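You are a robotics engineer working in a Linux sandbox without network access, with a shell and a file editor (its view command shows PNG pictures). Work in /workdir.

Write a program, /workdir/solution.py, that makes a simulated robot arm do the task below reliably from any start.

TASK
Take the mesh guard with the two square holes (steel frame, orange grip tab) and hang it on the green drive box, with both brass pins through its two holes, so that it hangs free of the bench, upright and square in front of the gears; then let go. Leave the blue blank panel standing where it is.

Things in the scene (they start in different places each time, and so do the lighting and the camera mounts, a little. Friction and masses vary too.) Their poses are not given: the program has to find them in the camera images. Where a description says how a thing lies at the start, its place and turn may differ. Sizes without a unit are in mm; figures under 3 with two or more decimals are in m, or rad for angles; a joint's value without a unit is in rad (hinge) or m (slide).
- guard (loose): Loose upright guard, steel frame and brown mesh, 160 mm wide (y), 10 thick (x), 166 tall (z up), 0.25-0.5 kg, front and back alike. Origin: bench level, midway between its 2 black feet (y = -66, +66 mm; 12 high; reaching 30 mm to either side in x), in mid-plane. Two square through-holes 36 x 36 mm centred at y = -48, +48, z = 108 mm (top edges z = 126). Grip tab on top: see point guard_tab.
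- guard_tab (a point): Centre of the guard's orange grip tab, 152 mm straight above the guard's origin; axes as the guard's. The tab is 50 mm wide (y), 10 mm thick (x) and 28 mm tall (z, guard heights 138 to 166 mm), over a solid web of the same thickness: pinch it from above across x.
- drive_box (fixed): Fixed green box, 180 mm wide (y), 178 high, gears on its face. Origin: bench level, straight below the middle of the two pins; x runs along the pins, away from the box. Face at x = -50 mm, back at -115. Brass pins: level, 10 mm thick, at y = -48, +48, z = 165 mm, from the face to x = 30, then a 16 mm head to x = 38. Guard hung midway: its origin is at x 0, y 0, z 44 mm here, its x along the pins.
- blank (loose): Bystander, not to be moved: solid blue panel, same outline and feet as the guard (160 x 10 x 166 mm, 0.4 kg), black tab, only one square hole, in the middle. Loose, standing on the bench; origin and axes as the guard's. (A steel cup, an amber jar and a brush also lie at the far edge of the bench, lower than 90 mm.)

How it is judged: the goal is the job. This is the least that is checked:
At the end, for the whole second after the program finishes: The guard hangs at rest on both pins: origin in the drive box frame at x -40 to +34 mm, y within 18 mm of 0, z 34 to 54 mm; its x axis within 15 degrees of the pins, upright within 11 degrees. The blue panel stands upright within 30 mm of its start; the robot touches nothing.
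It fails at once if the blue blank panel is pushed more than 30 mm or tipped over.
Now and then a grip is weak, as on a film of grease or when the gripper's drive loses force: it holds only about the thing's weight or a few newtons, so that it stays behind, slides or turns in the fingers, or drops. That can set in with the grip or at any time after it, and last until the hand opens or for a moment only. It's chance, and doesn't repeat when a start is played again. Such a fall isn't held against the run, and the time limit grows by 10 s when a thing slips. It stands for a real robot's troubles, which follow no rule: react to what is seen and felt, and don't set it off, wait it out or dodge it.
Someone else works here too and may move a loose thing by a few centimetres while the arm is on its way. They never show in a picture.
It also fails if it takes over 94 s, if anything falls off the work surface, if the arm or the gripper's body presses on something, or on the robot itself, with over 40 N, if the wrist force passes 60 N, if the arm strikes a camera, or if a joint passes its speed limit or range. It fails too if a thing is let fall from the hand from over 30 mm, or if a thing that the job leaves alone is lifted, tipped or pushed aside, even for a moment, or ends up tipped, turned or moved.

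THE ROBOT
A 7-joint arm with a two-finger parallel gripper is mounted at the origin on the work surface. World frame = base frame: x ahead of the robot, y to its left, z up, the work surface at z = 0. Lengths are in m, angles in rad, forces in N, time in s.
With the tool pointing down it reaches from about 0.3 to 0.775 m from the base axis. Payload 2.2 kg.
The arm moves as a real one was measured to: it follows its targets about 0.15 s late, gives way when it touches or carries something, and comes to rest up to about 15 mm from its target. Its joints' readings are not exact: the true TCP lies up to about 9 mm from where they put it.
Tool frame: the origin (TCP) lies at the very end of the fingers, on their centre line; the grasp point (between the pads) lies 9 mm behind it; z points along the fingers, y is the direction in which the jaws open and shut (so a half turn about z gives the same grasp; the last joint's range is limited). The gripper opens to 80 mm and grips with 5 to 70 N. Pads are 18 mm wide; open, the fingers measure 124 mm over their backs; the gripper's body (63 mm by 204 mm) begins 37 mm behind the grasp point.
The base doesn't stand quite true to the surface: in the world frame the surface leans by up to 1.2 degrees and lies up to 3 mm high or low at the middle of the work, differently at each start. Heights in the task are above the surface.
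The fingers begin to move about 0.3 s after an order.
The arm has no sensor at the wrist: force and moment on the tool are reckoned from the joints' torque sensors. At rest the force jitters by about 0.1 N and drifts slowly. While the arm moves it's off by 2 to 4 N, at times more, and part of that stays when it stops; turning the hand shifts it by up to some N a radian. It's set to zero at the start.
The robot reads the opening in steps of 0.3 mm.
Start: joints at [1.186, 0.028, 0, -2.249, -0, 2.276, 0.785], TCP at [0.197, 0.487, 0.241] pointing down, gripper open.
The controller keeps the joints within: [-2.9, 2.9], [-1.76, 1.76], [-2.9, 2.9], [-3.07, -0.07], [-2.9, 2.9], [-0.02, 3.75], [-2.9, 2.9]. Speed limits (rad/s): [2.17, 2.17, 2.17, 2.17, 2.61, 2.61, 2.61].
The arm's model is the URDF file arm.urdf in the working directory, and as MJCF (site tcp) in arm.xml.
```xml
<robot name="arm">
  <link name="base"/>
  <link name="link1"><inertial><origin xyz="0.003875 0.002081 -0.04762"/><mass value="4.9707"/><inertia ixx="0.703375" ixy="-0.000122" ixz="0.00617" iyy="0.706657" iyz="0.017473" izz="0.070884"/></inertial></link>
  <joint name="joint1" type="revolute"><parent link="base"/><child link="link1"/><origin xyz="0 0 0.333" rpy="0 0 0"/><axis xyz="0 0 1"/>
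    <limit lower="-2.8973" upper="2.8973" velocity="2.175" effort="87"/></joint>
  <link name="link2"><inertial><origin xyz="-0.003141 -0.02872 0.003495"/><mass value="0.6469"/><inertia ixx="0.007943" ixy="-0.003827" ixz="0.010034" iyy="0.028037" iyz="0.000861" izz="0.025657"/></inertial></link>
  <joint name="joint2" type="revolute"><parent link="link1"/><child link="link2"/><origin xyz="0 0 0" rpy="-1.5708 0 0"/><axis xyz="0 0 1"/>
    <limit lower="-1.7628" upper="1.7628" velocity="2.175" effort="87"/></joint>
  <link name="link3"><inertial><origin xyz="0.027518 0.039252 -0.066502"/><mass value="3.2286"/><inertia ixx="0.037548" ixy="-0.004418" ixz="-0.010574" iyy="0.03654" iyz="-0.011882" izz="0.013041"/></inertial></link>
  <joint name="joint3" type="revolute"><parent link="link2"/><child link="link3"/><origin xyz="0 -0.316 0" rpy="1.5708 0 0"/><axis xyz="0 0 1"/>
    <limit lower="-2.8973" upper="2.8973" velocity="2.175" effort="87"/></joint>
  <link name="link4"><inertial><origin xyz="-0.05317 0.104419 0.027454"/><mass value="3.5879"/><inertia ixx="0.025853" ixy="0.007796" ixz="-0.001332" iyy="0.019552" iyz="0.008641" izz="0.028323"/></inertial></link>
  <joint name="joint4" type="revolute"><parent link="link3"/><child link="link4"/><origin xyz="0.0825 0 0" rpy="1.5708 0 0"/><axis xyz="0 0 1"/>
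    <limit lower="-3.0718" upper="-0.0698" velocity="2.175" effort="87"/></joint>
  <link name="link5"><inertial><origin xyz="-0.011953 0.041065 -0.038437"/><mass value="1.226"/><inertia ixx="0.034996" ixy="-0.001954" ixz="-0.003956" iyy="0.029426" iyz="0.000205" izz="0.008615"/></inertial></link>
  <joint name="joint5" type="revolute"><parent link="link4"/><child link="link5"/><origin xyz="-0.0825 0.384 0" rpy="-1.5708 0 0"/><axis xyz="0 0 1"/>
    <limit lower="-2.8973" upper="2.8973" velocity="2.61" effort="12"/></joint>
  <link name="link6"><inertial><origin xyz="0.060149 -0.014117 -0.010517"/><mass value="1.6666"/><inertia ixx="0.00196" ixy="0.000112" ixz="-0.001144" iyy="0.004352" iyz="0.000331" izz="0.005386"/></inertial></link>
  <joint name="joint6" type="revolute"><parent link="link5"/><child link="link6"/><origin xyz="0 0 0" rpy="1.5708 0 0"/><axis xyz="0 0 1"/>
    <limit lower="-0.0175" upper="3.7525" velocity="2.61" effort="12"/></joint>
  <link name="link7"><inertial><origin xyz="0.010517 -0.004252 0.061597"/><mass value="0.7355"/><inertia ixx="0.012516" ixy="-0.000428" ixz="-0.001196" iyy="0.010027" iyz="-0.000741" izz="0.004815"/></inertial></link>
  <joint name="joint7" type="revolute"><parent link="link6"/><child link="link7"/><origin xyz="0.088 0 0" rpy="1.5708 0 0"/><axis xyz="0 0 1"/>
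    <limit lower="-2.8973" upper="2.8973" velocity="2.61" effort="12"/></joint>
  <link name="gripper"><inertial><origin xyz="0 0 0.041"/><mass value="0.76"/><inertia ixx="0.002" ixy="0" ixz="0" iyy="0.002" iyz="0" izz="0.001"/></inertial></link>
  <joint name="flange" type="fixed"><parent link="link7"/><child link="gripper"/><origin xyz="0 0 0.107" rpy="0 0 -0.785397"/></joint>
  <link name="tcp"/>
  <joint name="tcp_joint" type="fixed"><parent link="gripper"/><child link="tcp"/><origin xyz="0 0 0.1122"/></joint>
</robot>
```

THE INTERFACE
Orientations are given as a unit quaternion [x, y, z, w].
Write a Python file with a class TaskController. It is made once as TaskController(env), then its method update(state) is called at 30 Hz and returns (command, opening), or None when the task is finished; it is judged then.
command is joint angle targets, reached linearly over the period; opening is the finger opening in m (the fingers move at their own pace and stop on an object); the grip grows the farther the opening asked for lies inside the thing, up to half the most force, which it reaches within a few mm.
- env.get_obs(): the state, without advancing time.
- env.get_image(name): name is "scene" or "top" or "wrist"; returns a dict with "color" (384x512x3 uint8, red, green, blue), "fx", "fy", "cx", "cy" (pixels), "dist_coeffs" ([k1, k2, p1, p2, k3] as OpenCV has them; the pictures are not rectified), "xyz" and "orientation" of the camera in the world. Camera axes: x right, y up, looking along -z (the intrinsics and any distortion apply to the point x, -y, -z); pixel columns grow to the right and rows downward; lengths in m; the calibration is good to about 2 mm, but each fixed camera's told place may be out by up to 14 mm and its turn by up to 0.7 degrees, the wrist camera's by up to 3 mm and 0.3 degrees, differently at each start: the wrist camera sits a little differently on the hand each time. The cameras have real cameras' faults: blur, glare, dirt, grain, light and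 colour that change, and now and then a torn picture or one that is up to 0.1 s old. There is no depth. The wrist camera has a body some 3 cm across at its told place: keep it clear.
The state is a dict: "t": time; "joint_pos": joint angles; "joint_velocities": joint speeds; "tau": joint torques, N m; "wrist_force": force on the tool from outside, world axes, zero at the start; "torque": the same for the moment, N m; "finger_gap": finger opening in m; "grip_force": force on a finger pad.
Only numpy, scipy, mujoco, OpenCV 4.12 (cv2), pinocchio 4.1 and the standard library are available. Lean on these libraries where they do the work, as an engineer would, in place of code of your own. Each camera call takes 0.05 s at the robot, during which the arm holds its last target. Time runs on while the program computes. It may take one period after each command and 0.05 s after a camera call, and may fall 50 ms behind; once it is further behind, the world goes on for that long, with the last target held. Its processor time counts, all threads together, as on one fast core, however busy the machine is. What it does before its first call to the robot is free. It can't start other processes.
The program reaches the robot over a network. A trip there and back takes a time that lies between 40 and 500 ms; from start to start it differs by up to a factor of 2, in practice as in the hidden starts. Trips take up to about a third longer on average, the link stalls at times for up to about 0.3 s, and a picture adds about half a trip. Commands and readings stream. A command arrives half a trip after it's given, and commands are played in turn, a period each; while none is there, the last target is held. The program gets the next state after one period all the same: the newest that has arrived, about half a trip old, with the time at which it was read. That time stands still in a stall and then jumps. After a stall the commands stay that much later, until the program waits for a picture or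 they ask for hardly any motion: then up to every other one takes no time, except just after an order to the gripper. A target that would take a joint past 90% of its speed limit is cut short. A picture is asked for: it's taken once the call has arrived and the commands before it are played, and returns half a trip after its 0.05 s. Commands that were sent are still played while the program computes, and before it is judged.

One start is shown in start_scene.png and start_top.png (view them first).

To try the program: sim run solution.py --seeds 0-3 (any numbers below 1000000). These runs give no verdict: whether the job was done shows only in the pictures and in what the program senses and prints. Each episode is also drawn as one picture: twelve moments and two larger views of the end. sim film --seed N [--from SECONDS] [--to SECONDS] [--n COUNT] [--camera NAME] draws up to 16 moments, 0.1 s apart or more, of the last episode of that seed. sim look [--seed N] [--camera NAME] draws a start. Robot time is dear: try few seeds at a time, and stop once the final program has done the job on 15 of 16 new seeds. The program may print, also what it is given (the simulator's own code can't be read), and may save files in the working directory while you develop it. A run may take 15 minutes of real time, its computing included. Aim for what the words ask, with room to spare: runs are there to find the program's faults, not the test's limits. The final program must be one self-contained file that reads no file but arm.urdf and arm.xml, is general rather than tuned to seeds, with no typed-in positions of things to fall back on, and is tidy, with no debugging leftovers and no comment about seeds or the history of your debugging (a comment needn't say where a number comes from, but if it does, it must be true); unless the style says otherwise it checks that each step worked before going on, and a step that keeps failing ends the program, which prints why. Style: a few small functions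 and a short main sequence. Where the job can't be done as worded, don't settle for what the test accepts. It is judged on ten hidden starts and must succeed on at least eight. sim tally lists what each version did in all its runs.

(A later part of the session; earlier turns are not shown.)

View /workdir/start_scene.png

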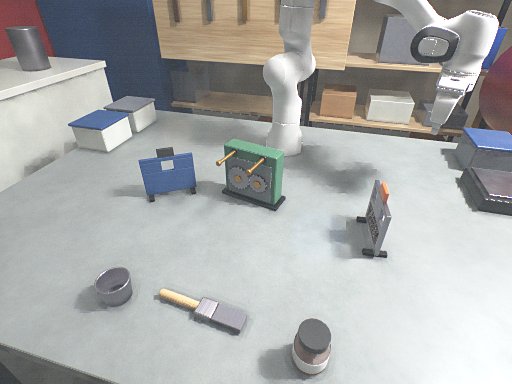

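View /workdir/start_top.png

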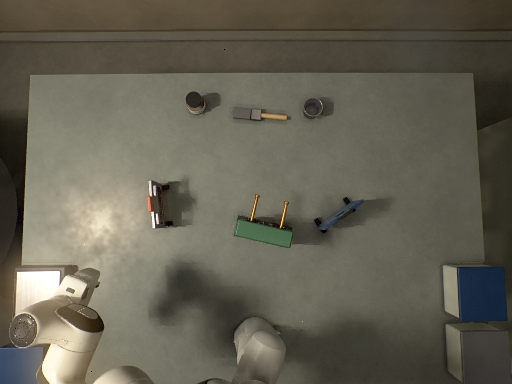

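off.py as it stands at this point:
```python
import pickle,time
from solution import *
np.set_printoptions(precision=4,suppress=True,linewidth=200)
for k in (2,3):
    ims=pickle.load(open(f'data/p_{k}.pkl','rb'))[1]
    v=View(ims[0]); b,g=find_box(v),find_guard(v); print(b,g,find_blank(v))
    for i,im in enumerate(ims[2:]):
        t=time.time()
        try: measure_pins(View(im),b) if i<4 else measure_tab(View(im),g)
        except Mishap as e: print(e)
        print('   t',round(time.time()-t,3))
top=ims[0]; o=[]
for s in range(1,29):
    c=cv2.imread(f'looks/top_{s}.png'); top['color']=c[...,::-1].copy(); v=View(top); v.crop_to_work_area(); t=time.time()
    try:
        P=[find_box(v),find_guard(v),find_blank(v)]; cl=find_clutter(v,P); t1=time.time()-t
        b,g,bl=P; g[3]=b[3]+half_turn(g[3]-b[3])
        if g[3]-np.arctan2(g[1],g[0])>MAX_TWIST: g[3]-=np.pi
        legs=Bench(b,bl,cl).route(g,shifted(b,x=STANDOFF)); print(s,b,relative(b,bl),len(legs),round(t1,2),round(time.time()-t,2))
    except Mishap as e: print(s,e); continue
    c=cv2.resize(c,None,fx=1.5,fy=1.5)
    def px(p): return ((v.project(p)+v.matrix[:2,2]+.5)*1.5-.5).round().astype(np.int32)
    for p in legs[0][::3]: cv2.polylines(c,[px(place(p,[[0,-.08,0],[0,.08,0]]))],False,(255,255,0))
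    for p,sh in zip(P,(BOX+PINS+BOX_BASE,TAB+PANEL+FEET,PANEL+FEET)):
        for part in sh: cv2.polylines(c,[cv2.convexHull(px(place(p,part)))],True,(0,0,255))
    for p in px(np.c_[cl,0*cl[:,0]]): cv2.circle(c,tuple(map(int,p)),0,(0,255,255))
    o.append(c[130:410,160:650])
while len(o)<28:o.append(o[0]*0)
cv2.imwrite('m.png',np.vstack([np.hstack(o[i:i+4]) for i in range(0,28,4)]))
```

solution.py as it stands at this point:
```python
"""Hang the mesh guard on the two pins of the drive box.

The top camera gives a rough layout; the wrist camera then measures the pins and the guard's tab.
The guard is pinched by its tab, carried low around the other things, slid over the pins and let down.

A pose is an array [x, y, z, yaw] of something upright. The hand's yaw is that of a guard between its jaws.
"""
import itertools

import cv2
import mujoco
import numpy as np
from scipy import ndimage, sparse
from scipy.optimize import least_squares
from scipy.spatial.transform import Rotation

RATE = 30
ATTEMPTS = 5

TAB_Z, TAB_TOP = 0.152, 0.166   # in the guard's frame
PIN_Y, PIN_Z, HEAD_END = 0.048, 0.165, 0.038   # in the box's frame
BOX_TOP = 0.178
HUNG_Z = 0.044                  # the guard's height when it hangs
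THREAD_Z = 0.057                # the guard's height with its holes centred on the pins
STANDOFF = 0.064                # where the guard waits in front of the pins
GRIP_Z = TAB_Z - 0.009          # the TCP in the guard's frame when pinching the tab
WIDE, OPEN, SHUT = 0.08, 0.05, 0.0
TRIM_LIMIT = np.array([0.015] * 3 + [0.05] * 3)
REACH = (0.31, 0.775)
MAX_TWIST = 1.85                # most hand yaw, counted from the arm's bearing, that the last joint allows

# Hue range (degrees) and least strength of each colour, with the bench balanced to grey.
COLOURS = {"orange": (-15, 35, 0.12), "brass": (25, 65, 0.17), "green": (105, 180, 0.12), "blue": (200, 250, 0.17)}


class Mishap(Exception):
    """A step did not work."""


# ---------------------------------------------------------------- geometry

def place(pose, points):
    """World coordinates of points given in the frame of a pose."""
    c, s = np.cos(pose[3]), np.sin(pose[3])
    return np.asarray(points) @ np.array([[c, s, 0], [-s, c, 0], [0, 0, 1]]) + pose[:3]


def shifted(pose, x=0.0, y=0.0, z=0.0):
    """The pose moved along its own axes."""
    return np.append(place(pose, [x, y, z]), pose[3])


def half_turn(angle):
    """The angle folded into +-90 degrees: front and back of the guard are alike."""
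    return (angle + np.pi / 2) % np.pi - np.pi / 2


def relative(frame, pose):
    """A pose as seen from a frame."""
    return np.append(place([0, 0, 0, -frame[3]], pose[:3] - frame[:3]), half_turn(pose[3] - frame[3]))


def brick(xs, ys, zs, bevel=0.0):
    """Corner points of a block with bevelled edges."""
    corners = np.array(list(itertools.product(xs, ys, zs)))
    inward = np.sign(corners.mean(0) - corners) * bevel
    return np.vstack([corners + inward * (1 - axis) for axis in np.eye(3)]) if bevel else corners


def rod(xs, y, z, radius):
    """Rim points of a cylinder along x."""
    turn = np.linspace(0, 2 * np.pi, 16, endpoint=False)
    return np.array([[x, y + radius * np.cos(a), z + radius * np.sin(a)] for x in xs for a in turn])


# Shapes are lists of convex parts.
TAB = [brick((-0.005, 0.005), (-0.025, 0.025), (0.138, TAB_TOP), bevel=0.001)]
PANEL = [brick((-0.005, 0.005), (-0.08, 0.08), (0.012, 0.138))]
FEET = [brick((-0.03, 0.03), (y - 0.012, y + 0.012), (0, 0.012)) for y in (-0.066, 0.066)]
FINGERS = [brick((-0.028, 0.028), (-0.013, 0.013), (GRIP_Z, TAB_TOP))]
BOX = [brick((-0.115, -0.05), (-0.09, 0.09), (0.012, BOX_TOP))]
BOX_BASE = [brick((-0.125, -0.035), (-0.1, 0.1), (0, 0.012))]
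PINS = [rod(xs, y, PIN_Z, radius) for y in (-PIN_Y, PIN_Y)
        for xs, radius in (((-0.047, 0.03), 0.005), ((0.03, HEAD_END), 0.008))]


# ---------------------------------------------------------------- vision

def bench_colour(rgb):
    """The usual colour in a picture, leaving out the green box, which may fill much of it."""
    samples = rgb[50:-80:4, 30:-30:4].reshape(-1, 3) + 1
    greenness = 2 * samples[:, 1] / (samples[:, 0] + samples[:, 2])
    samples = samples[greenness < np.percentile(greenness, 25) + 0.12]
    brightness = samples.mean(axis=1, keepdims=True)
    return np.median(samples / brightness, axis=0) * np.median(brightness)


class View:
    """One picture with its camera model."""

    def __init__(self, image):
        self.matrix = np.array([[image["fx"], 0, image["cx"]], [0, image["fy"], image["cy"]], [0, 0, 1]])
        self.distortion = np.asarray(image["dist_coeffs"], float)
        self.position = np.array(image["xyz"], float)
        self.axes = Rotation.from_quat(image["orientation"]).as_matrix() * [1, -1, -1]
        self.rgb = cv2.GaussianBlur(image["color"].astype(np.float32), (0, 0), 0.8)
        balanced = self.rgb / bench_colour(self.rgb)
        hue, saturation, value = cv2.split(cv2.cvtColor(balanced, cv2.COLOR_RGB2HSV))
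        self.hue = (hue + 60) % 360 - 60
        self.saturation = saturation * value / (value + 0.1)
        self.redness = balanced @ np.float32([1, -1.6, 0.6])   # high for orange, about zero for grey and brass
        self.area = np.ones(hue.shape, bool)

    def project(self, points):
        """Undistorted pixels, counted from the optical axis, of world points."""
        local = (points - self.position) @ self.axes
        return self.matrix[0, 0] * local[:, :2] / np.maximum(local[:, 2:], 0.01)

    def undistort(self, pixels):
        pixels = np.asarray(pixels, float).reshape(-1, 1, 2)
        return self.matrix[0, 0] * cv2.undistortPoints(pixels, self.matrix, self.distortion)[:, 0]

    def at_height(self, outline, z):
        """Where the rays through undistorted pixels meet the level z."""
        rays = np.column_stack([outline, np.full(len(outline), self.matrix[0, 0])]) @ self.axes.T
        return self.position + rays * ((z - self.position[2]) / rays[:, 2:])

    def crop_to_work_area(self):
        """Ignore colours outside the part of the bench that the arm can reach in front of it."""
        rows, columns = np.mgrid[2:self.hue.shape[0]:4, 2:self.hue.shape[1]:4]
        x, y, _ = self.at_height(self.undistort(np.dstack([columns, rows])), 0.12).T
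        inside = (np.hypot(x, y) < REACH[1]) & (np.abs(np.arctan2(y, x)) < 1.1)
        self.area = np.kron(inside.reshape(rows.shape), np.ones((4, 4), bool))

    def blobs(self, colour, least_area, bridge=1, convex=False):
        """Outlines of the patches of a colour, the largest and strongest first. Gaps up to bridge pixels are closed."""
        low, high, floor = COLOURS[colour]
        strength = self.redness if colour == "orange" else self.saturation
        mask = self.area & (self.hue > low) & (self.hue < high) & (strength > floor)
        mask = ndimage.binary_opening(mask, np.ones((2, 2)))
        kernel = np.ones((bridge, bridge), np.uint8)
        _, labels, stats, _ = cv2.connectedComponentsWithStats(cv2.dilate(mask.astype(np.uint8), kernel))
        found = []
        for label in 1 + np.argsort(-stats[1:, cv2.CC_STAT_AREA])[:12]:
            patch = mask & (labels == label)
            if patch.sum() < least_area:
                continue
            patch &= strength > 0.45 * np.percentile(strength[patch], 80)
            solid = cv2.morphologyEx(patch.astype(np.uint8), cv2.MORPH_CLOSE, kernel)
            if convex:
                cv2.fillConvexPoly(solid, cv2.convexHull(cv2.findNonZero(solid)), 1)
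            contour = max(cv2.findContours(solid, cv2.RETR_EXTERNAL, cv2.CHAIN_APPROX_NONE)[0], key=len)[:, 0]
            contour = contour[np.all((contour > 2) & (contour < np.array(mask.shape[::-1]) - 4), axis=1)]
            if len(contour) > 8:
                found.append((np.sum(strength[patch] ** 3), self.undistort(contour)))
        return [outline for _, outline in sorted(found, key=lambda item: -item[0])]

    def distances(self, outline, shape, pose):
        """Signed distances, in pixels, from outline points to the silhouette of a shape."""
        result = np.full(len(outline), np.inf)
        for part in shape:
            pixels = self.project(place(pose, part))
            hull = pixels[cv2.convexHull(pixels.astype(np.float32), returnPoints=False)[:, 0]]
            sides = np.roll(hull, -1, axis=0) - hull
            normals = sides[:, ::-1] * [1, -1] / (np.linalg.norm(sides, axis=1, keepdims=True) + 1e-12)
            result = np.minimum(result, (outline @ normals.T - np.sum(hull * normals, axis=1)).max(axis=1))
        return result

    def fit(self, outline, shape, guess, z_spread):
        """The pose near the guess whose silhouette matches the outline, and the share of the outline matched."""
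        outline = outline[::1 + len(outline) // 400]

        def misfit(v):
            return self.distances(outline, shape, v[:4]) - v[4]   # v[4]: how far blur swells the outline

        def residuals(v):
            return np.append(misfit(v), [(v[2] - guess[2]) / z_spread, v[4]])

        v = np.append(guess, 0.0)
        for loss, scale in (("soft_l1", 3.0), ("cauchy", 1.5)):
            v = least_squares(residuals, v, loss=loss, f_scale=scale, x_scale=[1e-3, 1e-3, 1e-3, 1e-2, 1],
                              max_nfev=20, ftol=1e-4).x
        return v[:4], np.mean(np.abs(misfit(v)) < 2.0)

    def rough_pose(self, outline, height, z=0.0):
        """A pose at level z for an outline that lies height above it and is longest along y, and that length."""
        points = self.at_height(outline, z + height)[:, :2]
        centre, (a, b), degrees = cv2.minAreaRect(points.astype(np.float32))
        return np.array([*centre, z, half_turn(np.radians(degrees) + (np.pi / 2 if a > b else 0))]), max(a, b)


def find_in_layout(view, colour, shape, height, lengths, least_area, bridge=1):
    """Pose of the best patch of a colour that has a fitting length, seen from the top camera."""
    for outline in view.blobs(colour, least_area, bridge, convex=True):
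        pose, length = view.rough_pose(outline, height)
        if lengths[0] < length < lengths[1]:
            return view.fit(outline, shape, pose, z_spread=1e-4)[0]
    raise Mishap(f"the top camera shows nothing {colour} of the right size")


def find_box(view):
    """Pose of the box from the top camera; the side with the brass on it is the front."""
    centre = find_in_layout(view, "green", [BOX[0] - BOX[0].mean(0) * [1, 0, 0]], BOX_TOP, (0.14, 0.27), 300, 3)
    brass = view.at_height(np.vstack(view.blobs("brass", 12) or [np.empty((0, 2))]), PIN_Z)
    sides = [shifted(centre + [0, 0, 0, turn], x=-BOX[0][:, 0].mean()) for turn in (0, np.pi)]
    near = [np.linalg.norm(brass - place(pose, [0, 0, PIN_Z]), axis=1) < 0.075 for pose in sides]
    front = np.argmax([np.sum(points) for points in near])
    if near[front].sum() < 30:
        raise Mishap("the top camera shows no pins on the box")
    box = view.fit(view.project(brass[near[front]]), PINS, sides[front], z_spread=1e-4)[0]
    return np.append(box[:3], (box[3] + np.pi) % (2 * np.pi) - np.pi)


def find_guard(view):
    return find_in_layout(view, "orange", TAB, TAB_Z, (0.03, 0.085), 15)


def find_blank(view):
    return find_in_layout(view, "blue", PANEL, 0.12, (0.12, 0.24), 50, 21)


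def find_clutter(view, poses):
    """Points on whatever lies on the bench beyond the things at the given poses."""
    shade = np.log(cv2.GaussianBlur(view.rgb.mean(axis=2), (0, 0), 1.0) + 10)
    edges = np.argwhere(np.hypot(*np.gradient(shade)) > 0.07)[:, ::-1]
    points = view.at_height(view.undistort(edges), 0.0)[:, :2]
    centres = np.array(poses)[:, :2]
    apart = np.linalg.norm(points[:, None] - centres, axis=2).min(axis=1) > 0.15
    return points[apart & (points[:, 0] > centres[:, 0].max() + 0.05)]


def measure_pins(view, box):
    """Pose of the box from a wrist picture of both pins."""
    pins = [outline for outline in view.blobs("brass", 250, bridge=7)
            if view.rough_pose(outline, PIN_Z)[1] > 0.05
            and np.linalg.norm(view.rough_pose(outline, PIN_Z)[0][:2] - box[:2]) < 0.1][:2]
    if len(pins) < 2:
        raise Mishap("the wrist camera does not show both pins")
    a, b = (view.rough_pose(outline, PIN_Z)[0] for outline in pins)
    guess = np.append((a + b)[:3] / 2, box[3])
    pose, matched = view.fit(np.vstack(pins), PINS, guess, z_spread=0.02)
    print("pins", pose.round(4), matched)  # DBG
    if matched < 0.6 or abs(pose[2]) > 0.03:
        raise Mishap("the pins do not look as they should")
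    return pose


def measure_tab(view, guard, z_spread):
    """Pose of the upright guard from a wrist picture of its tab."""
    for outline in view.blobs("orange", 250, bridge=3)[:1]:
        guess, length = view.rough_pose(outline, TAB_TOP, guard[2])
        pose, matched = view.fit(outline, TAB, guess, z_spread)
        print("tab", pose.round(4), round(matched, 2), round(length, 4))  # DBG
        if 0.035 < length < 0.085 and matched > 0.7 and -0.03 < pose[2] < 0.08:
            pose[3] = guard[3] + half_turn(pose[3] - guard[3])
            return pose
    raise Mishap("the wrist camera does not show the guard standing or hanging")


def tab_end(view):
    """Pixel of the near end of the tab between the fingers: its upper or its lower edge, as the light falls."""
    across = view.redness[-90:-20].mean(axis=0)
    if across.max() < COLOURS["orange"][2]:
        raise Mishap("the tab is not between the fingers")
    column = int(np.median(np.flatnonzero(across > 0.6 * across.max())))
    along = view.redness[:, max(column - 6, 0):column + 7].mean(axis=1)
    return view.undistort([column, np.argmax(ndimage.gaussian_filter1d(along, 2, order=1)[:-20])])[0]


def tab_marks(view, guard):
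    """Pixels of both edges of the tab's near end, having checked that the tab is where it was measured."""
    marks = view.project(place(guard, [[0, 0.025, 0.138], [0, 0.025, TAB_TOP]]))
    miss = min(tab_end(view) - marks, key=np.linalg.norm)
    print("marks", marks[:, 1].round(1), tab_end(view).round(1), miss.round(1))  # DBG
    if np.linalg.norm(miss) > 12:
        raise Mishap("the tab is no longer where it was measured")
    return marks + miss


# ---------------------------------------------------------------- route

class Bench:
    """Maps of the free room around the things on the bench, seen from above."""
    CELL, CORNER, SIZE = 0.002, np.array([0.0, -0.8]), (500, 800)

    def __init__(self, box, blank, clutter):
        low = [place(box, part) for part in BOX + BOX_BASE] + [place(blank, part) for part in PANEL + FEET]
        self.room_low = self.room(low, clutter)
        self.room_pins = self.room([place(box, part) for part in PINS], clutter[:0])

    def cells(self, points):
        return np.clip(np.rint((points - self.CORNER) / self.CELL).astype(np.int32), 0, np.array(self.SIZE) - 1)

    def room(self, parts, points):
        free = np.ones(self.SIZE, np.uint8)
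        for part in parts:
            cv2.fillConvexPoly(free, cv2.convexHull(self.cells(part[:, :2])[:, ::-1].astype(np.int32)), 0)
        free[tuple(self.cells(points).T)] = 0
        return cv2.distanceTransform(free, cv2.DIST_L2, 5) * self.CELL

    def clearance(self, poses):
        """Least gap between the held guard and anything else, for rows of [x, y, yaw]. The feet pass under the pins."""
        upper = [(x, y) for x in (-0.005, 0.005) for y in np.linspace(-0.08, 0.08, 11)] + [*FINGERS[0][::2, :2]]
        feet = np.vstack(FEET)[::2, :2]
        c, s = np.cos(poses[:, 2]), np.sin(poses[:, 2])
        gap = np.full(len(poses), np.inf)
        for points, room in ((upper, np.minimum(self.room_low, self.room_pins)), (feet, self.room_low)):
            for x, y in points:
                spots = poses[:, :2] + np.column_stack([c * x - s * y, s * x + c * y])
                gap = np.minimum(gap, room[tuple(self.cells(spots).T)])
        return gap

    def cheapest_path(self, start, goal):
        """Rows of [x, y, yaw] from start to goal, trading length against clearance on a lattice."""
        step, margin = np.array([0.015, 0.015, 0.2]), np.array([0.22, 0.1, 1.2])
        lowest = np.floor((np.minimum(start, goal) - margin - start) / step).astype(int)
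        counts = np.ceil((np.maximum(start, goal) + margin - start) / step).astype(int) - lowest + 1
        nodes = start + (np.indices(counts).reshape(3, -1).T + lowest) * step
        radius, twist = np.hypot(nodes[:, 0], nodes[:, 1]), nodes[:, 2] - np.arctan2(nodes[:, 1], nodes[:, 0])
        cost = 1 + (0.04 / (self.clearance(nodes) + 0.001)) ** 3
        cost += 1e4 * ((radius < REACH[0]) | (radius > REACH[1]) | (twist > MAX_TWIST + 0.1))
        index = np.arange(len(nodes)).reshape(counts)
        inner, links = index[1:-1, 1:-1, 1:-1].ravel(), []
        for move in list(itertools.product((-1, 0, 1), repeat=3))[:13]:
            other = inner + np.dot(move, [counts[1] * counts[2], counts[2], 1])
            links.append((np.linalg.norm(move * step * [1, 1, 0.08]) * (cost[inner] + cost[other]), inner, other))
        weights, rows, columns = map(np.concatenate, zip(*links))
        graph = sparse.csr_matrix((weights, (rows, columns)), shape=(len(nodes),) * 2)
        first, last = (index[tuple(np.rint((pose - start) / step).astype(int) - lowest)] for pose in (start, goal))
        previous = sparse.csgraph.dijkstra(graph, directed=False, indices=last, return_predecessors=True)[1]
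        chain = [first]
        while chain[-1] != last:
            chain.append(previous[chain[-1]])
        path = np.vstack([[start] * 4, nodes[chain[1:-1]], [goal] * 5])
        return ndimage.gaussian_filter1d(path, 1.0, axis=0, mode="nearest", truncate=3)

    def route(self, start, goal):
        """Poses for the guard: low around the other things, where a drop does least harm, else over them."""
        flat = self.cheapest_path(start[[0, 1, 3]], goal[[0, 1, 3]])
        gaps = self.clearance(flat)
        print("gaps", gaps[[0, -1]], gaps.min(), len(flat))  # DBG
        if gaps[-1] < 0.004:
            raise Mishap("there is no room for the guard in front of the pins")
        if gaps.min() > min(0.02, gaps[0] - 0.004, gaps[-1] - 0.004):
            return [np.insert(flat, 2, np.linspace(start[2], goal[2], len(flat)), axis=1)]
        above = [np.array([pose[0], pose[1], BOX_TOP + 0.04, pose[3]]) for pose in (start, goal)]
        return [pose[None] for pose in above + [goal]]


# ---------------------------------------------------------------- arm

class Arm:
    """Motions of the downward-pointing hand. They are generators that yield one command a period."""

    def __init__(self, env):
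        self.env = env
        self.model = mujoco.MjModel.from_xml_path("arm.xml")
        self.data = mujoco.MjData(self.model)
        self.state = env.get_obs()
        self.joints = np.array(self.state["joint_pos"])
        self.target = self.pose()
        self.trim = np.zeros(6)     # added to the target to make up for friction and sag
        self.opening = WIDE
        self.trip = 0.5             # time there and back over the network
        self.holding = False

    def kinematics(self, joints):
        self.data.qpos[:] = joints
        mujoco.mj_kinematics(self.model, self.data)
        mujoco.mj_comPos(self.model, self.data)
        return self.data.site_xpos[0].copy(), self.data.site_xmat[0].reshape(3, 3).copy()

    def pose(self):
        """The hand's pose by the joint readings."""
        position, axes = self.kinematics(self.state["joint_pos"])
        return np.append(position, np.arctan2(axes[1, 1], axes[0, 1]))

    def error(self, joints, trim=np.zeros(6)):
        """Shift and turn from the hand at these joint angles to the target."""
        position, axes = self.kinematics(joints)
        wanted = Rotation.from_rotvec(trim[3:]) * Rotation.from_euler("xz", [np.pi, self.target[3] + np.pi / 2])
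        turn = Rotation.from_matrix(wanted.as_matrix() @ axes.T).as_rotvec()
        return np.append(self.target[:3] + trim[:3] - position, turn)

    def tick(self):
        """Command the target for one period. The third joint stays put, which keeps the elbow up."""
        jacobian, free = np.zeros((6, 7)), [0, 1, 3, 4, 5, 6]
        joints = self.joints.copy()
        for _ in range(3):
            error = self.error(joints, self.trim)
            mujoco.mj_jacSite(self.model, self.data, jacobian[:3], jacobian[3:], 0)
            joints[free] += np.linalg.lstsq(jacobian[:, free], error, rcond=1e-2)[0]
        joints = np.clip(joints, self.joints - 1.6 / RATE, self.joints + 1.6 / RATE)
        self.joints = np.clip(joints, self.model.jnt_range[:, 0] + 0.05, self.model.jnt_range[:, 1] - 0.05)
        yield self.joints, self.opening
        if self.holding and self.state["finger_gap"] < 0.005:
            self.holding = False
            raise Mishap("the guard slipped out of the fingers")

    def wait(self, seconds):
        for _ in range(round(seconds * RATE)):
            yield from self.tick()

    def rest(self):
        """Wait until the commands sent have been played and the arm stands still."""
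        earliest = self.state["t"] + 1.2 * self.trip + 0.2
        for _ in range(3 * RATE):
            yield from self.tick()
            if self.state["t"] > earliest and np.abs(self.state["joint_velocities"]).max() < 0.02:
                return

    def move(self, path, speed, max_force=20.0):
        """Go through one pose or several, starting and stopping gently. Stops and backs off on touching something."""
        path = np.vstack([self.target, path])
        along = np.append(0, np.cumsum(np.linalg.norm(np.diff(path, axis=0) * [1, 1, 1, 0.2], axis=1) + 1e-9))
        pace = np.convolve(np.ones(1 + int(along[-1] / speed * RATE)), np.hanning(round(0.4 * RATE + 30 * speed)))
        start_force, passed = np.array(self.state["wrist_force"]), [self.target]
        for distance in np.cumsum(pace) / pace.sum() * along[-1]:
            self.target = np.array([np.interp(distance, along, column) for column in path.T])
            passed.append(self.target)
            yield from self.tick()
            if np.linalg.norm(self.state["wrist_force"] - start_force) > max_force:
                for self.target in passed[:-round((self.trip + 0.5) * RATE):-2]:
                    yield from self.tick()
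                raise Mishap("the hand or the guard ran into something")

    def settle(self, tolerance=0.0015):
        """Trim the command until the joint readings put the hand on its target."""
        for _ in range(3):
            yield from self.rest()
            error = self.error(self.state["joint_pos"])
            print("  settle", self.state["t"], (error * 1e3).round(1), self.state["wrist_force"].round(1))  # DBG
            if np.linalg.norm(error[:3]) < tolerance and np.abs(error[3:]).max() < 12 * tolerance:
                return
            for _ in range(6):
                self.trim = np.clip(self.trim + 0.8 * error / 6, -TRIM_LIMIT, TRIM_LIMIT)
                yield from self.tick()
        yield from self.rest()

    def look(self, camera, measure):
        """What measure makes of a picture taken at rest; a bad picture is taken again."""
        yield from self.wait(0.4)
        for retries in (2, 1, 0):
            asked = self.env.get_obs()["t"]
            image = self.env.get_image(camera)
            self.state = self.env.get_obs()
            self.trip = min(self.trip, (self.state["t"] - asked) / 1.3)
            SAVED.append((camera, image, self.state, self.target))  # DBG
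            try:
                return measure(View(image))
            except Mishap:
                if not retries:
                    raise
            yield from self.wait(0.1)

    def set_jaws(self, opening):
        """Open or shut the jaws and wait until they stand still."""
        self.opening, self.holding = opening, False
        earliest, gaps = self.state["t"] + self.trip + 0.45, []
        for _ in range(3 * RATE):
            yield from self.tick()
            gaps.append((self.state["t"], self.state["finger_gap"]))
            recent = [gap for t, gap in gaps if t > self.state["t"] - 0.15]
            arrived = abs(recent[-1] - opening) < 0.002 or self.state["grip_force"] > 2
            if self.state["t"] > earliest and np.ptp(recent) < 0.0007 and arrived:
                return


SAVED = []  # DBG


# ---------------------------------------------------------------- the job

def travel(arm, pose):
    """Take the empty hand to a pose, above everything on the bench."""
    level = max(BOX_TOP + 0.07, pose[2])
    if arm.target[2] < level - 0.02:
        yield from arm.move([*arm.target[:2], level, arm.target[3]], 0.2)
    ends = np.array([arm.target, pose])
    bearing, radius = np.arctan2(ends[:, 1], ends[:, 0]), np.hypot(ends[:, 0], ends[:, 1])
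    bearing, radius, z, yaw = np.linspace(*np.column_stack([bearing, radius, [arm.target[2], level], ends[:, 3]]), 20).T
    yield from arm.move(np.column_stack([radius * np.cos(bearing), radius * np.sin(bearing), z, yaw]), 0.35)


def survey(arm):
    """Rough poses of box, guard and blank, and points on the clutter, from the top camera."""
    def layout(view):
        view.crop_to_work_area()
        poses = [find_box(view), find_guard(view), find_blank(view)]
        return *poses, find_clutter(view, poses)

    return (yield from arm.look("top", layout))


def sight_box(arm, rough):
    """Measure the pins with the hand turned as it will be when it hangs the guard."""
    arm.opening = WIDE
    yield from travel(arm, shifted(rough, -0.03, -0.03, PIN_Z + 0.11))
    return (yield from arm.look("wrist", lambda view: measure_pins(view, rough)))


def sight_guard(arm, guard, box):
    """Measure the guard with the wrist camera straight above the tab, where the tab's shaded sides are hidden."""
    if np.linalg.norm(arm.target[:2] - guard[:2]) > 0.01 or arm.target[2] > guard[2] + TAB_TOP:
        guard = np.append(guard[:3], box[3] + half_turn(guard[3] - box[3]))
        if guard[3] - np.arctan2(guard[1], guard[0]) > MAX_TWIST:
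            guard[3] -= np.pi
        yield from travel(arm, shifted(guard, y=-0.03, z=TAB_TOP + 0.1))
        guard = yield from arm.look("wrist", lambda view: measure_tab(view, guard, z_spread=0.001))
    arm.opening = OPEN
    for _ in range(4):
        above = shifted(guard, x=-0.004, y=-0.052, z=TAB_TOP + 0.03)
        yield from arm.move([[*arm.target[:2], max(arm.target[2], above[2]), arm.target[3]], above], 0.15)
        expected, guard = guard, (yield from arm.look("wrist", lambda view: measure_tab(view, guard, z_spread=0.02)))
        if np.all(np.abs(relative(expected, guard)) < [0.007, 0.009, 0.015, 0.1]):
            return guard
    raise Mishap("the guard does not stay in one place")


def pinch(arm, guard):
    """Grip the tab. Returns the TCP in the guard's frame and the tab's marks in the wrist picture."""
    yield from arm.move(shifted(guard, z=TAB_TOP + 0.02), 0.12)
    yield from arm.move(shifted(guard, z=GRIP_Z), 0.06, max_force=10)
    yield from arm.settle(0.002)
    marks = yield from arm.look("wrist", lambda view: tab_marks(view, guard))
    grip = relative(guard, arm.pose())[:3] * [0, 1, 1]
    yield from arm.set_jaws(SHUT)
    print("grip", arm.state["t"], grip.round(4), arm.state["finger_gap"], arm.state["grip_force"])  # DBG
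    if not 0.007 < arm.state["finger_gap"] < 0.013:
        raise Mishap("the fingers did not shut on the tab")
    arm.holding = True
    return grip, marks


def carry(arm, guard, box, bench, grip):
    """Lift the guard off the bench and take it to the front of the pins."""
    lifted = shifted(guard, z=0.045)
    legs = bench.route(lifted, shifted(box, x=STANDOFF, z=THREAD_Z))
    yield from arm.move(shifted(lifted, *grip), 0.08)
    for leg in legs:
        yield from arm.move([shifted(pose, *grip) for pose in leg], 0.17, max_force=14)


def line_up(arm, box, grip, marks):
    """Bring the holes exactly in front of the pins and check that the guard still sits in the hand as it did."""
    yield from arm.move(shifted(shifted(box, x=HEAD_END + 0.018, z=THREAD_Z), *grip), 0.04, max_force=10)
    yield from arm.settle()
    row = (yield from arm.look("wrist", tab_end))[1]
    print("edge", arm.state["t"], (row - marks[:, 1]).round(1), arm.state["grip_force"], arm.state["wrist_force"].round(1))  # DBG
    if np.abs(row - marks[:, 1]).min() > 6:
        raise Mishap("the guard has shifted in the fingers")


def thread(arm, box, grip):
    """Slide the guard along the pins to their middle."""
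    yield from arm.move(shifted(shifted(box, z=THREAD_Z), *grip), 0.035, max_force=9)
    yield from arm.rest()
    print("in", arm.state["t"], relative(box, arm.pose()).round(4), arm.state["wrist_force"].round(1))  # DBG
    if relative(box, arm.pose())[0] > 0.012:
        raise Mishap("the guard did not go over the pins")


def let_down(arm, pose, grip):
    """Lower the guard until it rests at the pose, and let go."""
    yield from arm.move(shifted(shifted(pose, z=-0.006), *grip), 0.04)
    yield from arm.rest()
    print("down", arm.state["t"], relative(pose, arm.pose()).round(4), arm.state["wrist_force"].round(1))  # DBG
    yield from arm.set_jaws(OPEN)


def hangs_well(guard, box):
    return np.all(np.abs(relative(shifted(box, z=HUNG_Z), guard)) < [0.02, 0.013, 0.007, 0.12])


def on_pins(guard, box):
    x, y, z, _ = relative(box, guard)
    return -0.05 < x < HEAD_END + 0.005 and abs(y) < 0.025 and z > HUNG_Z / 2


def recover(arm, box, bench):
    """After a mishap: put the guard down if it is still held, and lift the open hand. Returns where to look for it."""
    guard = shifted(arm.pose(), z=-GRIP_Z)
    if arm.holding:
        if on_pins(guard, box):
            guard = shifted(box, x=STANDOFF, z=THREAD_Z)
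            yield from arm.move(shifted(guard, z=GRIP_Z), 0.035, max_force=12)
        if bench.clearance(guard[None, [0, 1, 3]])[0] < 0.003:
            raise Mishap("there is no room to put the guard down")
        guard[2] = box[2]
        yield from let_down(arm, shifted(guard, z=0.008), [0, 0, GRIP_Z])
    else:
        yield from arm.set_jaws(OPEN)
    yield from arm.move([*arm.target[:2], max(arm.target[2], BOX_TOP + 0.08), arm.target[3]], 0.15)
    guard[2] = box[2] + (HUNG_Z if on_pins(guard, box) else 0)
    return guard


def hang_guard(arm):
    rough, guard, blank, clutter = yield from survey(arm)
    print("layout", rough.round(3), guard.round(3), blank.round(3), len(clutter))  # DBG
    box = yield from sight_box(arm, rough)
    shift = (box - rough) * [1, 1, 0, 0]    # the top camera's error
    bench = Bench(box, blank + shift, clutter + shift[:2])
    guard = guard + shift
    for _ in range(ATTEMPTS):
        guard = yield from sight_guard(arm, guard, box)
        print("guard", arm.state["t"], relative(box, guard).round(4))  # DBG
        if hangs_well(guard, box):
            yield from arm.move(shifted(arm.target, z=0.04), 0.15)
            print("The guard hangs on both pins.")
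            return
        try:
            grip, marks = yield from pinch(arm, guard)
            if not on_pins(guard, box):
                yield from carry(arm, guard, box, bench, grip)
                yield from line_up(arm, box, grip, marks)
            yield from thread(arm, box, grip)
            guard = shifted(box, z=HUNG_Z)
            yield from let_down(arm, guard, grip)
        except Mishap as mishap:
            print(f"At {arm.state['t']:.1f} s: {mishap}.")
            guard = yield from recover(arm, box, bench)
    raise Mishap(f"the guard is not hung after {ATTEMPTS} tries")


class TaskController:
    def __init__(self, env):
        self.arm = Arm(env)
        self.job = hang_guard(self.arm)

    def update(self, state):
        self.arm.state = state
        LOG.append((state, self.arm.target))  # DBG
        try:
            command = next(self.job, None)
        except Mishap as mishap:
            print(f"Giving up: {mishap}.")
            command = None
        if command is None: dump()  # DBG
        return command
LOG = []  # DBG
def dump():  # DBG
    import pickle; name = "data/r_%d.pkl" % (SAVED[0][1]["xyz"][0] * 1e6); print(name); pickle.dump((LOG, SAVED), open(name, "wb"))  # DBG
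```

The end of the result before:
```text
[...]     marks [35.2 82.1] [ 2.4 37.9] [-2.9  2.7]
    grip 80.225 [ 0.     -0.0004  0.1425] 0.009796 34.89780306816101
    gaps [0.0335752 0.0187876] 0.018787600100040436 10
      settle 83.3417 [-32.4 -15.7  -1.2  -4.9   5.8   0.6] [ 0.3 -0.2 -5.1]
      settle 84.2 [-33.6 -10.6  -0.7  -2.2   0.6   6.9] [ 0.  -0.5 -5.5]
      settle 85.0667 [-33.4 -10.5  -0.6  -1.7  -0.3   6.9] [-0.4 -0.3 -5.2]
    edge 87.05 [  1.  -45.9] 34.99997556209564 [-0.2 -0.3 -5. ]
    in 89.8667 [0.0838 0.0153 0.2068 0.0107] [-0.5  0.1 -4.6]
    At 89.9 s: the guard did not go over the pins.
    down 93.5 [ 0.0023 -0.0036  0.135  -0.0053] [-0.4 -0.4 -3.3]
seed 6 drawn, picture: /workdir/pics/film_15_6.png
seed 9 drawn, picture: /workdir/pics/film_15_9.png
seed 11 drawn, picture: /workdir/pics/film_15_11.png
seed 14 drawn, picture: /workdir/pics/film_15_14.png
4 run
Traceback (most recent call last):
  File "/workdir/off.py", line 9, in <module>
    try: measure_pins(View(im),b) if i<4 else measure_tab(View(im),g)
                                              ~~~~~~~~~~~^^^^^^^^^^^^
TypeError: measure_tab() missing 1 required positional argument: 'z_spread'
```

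```bash
cd /workdir; python3 - <<'E'
s=open('solution.py').read()
def rep(a,b):
    global s
    assert a in s,a
    s=s.replace(a,b)
def between(a,b,new):
    global s
    i=s.index(a); j=s.index(b,i); s=s[:i]+new+s[j:]
rep("import least_squares","import least_squares, lsq_linear")
rep("REACH = (0.31, 0.775)","CLUTTER_TOP = 0.09\nREACH = (0.31, 0.775)")
rep('''def brick(''','''def outer_reach(z):
    """How far from the base axis the downward TCP gets at height z with the elbow still somewhat bent."""
    return 0.088 + np.sqrt(0.71 ** 2 - (z - 0.114) ** 2)


def brick(''')
between("class Bench:","    def cells",'''class Bench:
    """Maps of the free room around the things on the bench, seen from above."""
    CELL, CORNER, SIZE = 0.002, np.array([0.0, -0.8]), (500, 800)

    def __init__(self, box, blank, clutter):
        tall = [place(box, part) for part in BOX + BOX_BASE] + [place(blank, part) for part in PANEL + FEET]
        self.around_tall = self.room(tall)
        self.around_pins = self.room([place(box, part) for part in PINS])
        self.around_clutter = self.room([], clutter)

''')
rep("def room(self, parts, points):","def room(self, parts, points=np.empty((0, 2))):")
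rep("return cv2.distanceTransform(free, cv2.DIST_L2, 5) * self.CELL","return np.minimum(cv2.distanceTransform(free, cv2.DIST_L2, 5) * self.CELL, 1.0)")
rep('''    def clearance(self, poses):
        """Least gap between the held guard and anything else, for rows of [x, y, yaw]. The feet pass under the pins."""
''','''    def clearance(self, poses, height=0.0):
        """Least gap between the guard, held at a height, and anything else, for rows of [x, y, yaw]."""
        if height > BOX_TOP:
            return np.ones(len(poses))
        beside_feet = self.around_tall if height > CLUTTER_TOP else np.minimum(self.around_tall, self.around_clutter)
''')
rep("((upper, np.minimum(self.room_low, self.room_pins)), (feet, self.room_low))","((upper, np.minimum(beside_feet, self.around_pins)), (feet, beside_feet))")
rep("def cheapest_path(self, start, goal):","def cheapest_path(self, start, goal, height):")
rep("self.clearance(nodes)","self.clearance(nodes, height)")
rep("(radius > REACH[1]) | (twist","(radius > outer_reach(height + GRIP_Z)) | (twist")
between("    def route(","# ---------------------------------------------------------------- arm",'''    def route(self, start, goal):
        """Poses from above the start to above the goal, as low as there is room for: a low drop does least harm."""
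        for height in (THREAD_Z, CLUTTER_TOP + 0.03, BOX_TOP + 0.03):
            flat = self.cheapest_path(start[[0, 1, 3]], goal[[0, 1, 3]], height)
            gaps = self.clearance(flat, height)
            print("gaps", height, gaps[[0, -1]], gaps.min(), len(flat), np.hypot(flat[:, 0], flat[:, 1]).max())  # DBG
            if (gaps.min() > max(min(0.018, gaps[0], gaps[-1]) - 0.003, 0.001)
                    and np.hypot(flat[:, 0], flat[:, 1]).max() < outer_reach(height + GRIP_Z) + 0.005):
                return np.insert(flat, 2, np.linspace(start[2], goal[2], len(flat)) + height, axis=1)
        raise Mishap("there is no free way to the front of the pins")


''')
between("    def tick(self):","        yield self.joints",'''    def tick(self):
        """Command the target for one period. The third joint stays put, which keeps the elbow up."""
        jacobian, free = np.zeros((6, 7)), [0, 1, 3, 4, 5, 6]
        lowest = np.maximum(self.joints - JOINT_SPEED / RATE, self.limits[:, 0])
        highest = np.minimum(self.joints + JOINT_SPEED / RATE, self.limits[:, 1])
        self.joints = self.joints.copy()
        for _ in range(2):
            error = self.error(self.joints, self.trim)
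            mujoco.mj_jacSite(self.model, self.data, jacobian[:3], jacobian[3:], 0)
            bounds = (lowest - self.joints)[free], (highest - self.joints)[free]
            self.joints[free] += lsq_linear(jacobian[:, free], error, bounds, method="bvls").x
''')
rep('''        self.state = env.get_obs()
''','''        self.limits = self.model.jnt_range + [0.05, -0.05]
        self.limits[3, 1] = -0.6    # short of the stretched elbow
        self.state = env.get_obs()
''')
rep("CLUTTER_TOP = 0.09\n","CLUTTER_TOP = 0.09\nJOINT_SPEED = 1.6\n")
rep('''        pace = np''','''        if along[-1] < 0.001:
            return
        pace = np''')
between("        for _ in range(3):\n            yield from self.rest()","    def look(",'''        for tries_left in (3, 2, 1, 0):
            yield from self.rest()
            error = self.error(self.state["joint_pos"])
            print("  settle", self.state["t"], (error * 1e3).round(1), self.state["wrist_force"].round(1))  # DBG
            miss = max(np.linalg.norm(error[:3]), np.abs(error[3:]).max() / 12)
            if miss < (tolerance if tries_left else 0.004):
                return
            for _ in range(6):
                self.trim = np.clip(self.trim + 0.8 * error / 6, -TRIM_LIMIT, TRIM_LIMIT)
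                yield from self.tick()
        raise Mishap("the hand does not come to its target")

''')
between("    lifted = shifted(guard, z=0.045)","def line_up",'''    front = shifted(box, x=STANDOFF)
    if bench.clearance(front[None, [0, 1, 3]])[0] < 0.004:
        raise Mishap("there is no room for the guard in front of the pins")
    path = [shifted(pose, *grip) for pose in bench.route(guard, front)]
    yield from arm.move(path[0], 0.1)
    yield from arm.move(path, 0.17, max_force=14)
    yield from arm.move(shifted(shifted(front, z=THREAD_Z), *grip), 0.08, max_force=10)


''')
open('solution.py','w').write(s)
s=open('off.py').read()
s=s.replace("measure_tab(View(im),g)","measure_tab(View(im),g,.02)").replace("legs[0][::3]","legs[::3]")
open('off.py','w').write(s)
E
python3 off.py | grep -v '^   t' | cut -c1-100 | tail -n +19;  sim run solution.py --seeds 14,15,23,24 | grep -v '^ *tab'
```

```text
gaps 0.057 [0.0288 0.0196] 0.019575200974941254 37 0.7836786843748038
1 [0.6107 0.2902 0.     0.3505] [-0.2651 -0.4762 -0.     -0.1764] 37 0.08 0.14
gaps 0.057 [0.1508 0.0212] 0.02118140086531639 60 0.691810333072146
2 [ 0.4008 -0.3619  0.     -0.2963] [-0.0035  0.4106 -0.      0.0243] 60 0.05 0.13
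gaps 0.057 [0.1528 0.02  ] 0.020000001415610313 34 0.75533762434001
3 [ 0.5442  0.362  -0.      0.072 ] [-0.0766 -0.7021  0.      0.1055] 34 0.05 0.1
gaps 0.057 [0.0759 0.0204] 0.020375199615955353 53 0.7285639146455423
4 [ 0.5628 -0.1957  0.     -0.2917] [-0.0393  0.225  -0.      0.2836] 53 0.06 0.11
gaps 0.057 [0.0376 0.02  ] 0.020000001415610313 14 0.6723107696064974
5 [ 0.5446 -0.1073  0.     -0.1105] [-0.1097  0.3511 -0.     -0.355 ] 14 0.05 0.08
gaps 0.057 [0.2385 0.02  ] 0.020000001415610313 32 0.6372697139732543
6 [ 0.4995  0.086   0.     -0.0789] [ 0.0614  0.1802 -0.      0.6518] 32 0.06 0.11
gaps 0.057 [0.0739 0.0196] 0.019575200974941254 40 0.680584290421489
7 [ 0.5404 -0.0238  0.     -0.2199] [ 0.016  -0.2949 -0.     -0.3807] 40 0.06 0.13
gaps 0.057 [0.0592 0.0192] 0.019181400537490845 25 0.6246623088259367
8 [ 0.4846 -0.2413  0.      0.1744] [ 0.1786  0.4718 -0.     -0.266 ] 25 0.06 0.09
gaps 0.057 [0.2366 0.0204] 0.020393799990415573 33 0.6568217916229011
9 [0.447  0.0185 0.     0.2337] [ 0.0373 -0.367  -0.     -0.4883] 33 0.06 0.1
gaps 0.057 [0.1644 0.0192] 0.019181400537490845 37 0.7047668538653983
10 [ 0.5713 -0.0649  0.     -0.2496] [ 0.0319 -0.2128 -0.      0.2393] 37 0.05 0.1
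gaps 0.057 [0.0607 0.0196] 0.019575200974941254 38 0.6328975536681359
11 [ 0.4014 -0.3162  0.     -0.3244] [-0.1459  0.5196 -0.      0.641 ] 38 0.05 0.1
gaps 0.057 [0.123  0.0196] 0.019575200974941254 31 0.6787059561012542
12 [ 0.4732  0.0832  0.     -0.2205] [ 0.1304 -0.3151 -0.      0.3887] 31 0.05 0.08
gaps 0.057 [0.196 0.02 ] 0.020000001415610313 38 0.7015231750609018
13 [ 0.5607  0.0199  0.     -0.1551] [ 0.0633 -0.2798 -0.      0.5643] 38 0.05 0.1
gaps 0.057 [0.0799 0.0204] 0.0 40 0.8007182378287898
gaps 0.12 [0.0799 0.0204] 0.0 39 0.8045065766313361
gaps 0.208 [1. 1.] 1.0 40 0.8007182378287898
14 there is no free way to the front of the pins
gaps 0.057 [0.165  0.0196] 0.014393800869584084 38 0.780602431774545
gaps 0.12 [0.1664 0.0196] 0.012393800541758537 38 0.7759415503127151
gaps 0.208 [1. 1.] 1.0 35 0.7654216339234927
15 there is no free way to the front of the pins
gaps 0.057 [0.1218 0.02  ] 0.020000001415610313 34 0.6340048748976993
16 [ 0.4939 -0.1119  0.     -0.0623] [ 0.0455 -0.2355 -0.      0.553 ] 34 0.05 0.1
gaps 0.057 [0.0775 0.02  ] 0.013181399554014206 34 0.7874684828281541
gaps 0.12 [0.0775 0.02  ] 0.004000000189989805 34 0.7818144248459872
gaps 0.208 [1. 1.] 1.0 25 0.7818144248459872
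17 there is no free way to the front of the pins
gaps 0.057 [0.127  0.0208] 0.020787598565220833 33 0.7348237319720039
18 [ 0.5327 -0.3288  0.     -0.293 ] [-0.1622  0.5994 -0.      0.4062] 33 0.05 0.11
gaps 0.057 [0.0395 0.0196] 0.019575200974941254 25 0.6822978312003775
19 [ 0.5243  0.3115  0.     -0.286 ] [ 0.1598 -0.5607 -0.      0.4273] 25 0.05 0.08
gaps 0.057 [0.0852 0.02  ] 0.020000001415610313 38 0.6194231369295055
20 [ 0.4268 -0.3107  0.      0.0218] [ 0.1133  0.6036 -0.     -0.1287] 38 0.05 0.1
gaps 0.057 [0.0771 0.0196] 0.019575200974941254 27 0.7201680013766926
21 [ 0.6092 -0.0579  0.     -0.258 ] [-0.1962  0.3456 -0.      0.4464] 27 0.05 0.1
gaps 0.057 [0.1123 0.02  ] 0.020000001415610313 32 0.6786285632405734
22 [0.5019 0.0055 0.     0.1215] [ 0.0102  0.2985 -0.     -0.3701] 32 0.05 0.09
gaps 0.057 [0.2127 0.0196] 0.017575200647115707 51 0.7845774112185826
23 [ 0.6465 -0.2595  0.     -0.2755] [-0.1669  0.2326 -0.      0.098 ] 51 0.05 0.13
gaps 0.057 [0.0552 0.0124] 0.012393800541758537 42 0.7033345011192723
24 [ 0.4826 -0.2151  0.     -0.0187] [ 0.0638  0.175  -0.     -0.3163] 42 0.05 0.1
gaps 0.057 [0.0944 0.0208] 0.020393799990415573 27 0.6226010373397748
25 [ 0.4905 -0.0871  0.     -0.0359] [ 0.0481 -0.1887 -0.      0.3247] 27 0.05 0.1
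gaps 0.057 [0.0819 0.02  ] 0.020000001415610313 36 0.7023336921317295
26 [ 0.5407  0.2487 -0.      0.1439] [-0.0912 -0.5696  0.     -0.3027] 36 0.05 0.1
gaps 0.057 [0.1024 0.0204] 0.020393799990415573 44 0.6812974306544721
27 [ 0.4281 -0.2253  0.     -0.143 ] [ 0.0307  0.2224 -0.     -0.3738] 44 0.06 0.12
gaps 0.057 [0.1222 0.0196] 0.019575200974941254 30 0.7351642238783108
28 [ 0.567   0.3696  0.     -0.321 ] [ 0.1593 -0.6744 -0.      0.6325] 30 0.05 0.11
seed 14: ran (37.29 s, 0.07 s of it while the program computed)
  peaks (forces smoothed over 0.04 s; joint_speed as a share of its limit): {'wrist_N': 4.91, 'joint_speed': 0.41}
  printed:
    layout [ 0.607  0.36  -0.     0.272] [ 0.59  -0.068 -0.     0.314] [ 0.537 -0.301 -0.    -0.715] 6300
    pins [0.6248 0.3433 0.0047 0.2361] 0.9496644295302014
    guard 9.9583 [-0.1281 -0.409   0.0006  0.0578]
      settle 12.9167 [  2.   -1.3   1.9  -6.4 -22.1 -21.9] [ 0.8  1.2 -0.2]
      settle 13.9417 [-1.3 -0.4  0.8 -3.6 -5.8 -3.7] [ 0.5  0.9 -0.3]
    marks [36.5 84. ] [10.4 36.9] [2.5 0.4]
    grip 16.3 [0.     0.     0.1422] 0.009796 34.9954479932785
    gaps 0.057 [0.0731814 0.0187876] 0.015181399881839752 39 0.7880533636819965
      settle 23.0583 [-3.  -1.9  7.3  2.4 -5.6 35.9] [ 1.1  1.2 -4. ]
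      settle 24.4 [-0.2 -0.5  1.9  0.6 -2.1  8.2] [ 0.6  1.2 -4.8]
      settle 25.3417 [-0.2 -0.5 -0.  -0.5 -0.1  1.8] [ 0.1  1.3 -4.7]
    edge 26.4083 [  0.  -47.5] 34.99524414539337 [-0.4  1.3 -5. ]
    in 29.2583 [ 0.0003 -0.0007  0.1991  0.017 ] [ 1.8  0.3 -4.4]
    down 31.0417 [-0.0038 -0.0017  0.1406  0.0172] [ 1.4  0.5 -2. ]
    guard 34.775 [-0.0019 -0.0018  0.0431  0.0211]
    The guard hangs on both pins.
    data/r_433160.pkl
seed 15: ran (40.35 s, 0.15 s of it while the program computed)
  peaks (forces smoothed over 0.04 s; joint_speed as a share of its limit): {'wrist_N': 5.63, 'joint_speed': 0.58}
  printed:
    layout [ 0.584 -0.328  0.    -0.31 ] [ 0.47   0.038 -0.     1.394] [ 0.505  0.318 -0.     0.237] 1888
    pins [ 0.5813 -0.3438 -0.0016 -0.3326] 0.9554794520547946
    guard 11.5167 [-0.2228  0.3187  0.0021 -1.3966]
      settle 14.4417 [  2.1  -2.2   1.1   1.3 -20.8   7.7] [-1.2 -2.8  0.2]
      settle 15.3667 [-0.8 -0.9  0.4  0.2 -6.   9.5] [-0.9 -2.6 -0.2]
    marks [37.7 86.5] [14.4 43.9] [0.3 6.2]
    grip 17.6333 [-0.      0.0006  0.1426] 0.009796 34.94807481765747
    gaps 0.057 [0.15302637 0.0191814 ] 0.014393800869584084 37 0.7614476719682626
    gaps 0.12 [0.164     0.0191814] 0.019181400537490845 40 0.7768783457356618
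      settle 26.8333 [-4.1  2.3  9.1 -8.4 -8.7 -7.2] [-0.6  0.5 -2.7]
      settle 27.9333 [-0.3  0.1  1.8 -4.3 -1.6 -7.3] [-1.7  1.5 -2.4]
      settle 28.875 [-0.6  0.2  0.6 -2.6  1.3 -7.3] [-2.1  1.5 -2. ]
    edge 29.8083 [ -0.  -48.7] 34.94541585445404 [-2.1  1.  -2.3]
    in 32.6083 [ 0.0002  0.001   0.1992 -0.0074] [-0.2  1.  -2.5]
    down 34.2583 [-0.004   0.0017  0.1419 -0.0077] [-2.7 -0.9  0.1]
    guard 37.875 [-0.0056  0.0001  0.045  -0.005 ]
    The guard hangs on both pins.
    data/r_422127.pkl
seed 23: ran (40.8 s, 0.12 s of it while the program computed)
  peaks (forces smoothed over 0.04 s; joint_speed as a share of its limit): {'wrist_N': 4.84, 'joint_speed': 0.42}; upsets: ['guard was moved 27 mm at 3.5 s']
  printed:
    layout [ 0.612 -0.257  0.    -0.274] [ 0.549  0.354 -0.    -1.261] [ 0.521  0.01  -0.    -0.182] 4707
    pins [ 0.6185 -0.2562  0.0133 -0.2875] 0.888235294117647
    guard 11.9917 [-0.2211  0.5907 -0.0059 -0.9655]
      settle 14.875 [  5.3   1.1   1.8   8.5 -14.2   2.3] [-1.3 -3.2 -0.2]
      settle 15.9083 [ 1.7  0.4 -0.4  1.6 -3.7  4.3] [-2.8 -3.  -1.1]
    marks [30.4 76.6] [ 9.4 32.9] [-2.4  2.5]
    grip 18.2 [-0.     -0.0018  0.1434] 0.009796 34.94636535644531
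    gaps 0.057 [0.2263938 0.0191814] 0.019181400537490845 53 0.7627758134337493
      settle 26.475 [ -5.9   1.2   7.6  -4.2 -16.8 -26.1] [-2.3  0.9 -2.8]
      settle 27.5333 [-0.8  0.4  1.3  0.5 -4.9 -6.2] [-1.6  1.3 -3.9]
      settle 28.475 [-0.7  0.1  0.6  0.5 -0.8 -1.4] [-1.4  1.  -4.1]
    edge 29.625 [50.4  4.2] 34.92614507675171 [-1.6  1.5 -4.1]
    in 32.4417 [ 0.     -0.0013  0.1999 -0.007 ] [-1.6  1.1 -4.6]
    down 34.15 [-0.0031 -0.0011  0.1459 -0.0074] [-2.1  1.8  2. ]
    Giving up: the wrist camera does not show the guard standing or hanging.
    data/r_427468.pkl
seed 24: ran (11.7 s, 0.07 s of it while the program computed)
  peaks (forces smoothed over 0.04 s; joint_speed as a share of its limit): {'wrist_N': 2.01, 'joint_speed': 0.51}; upsets: ['guard was moved 35 mm at 7.7 s']
  printed:
    layout [ 0.468 -0.173 -0.    -0.016] [ 0.555  0.203 -0.    -0.901] [ 0.53  -0.    -0.    -0.321] 2796
    pins [ 0.4773 -0.1957 -0.0007 -0.0081] 0.9029126213592233
    Giving up: the wrist camera does not show the guard standing or hanging.
    data/r_417380.pkl
seed 14 drawn, picture: /workdir/pics/film_19_14.png
seed 15 drawn, picture: /workdir/pics/film_19_15.png
seed 23 drawn, picture: /workdir/pics/film_19_23.png
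seed 24 drawn, picture: /workdir/pics/film_19_24.png
4 run
```

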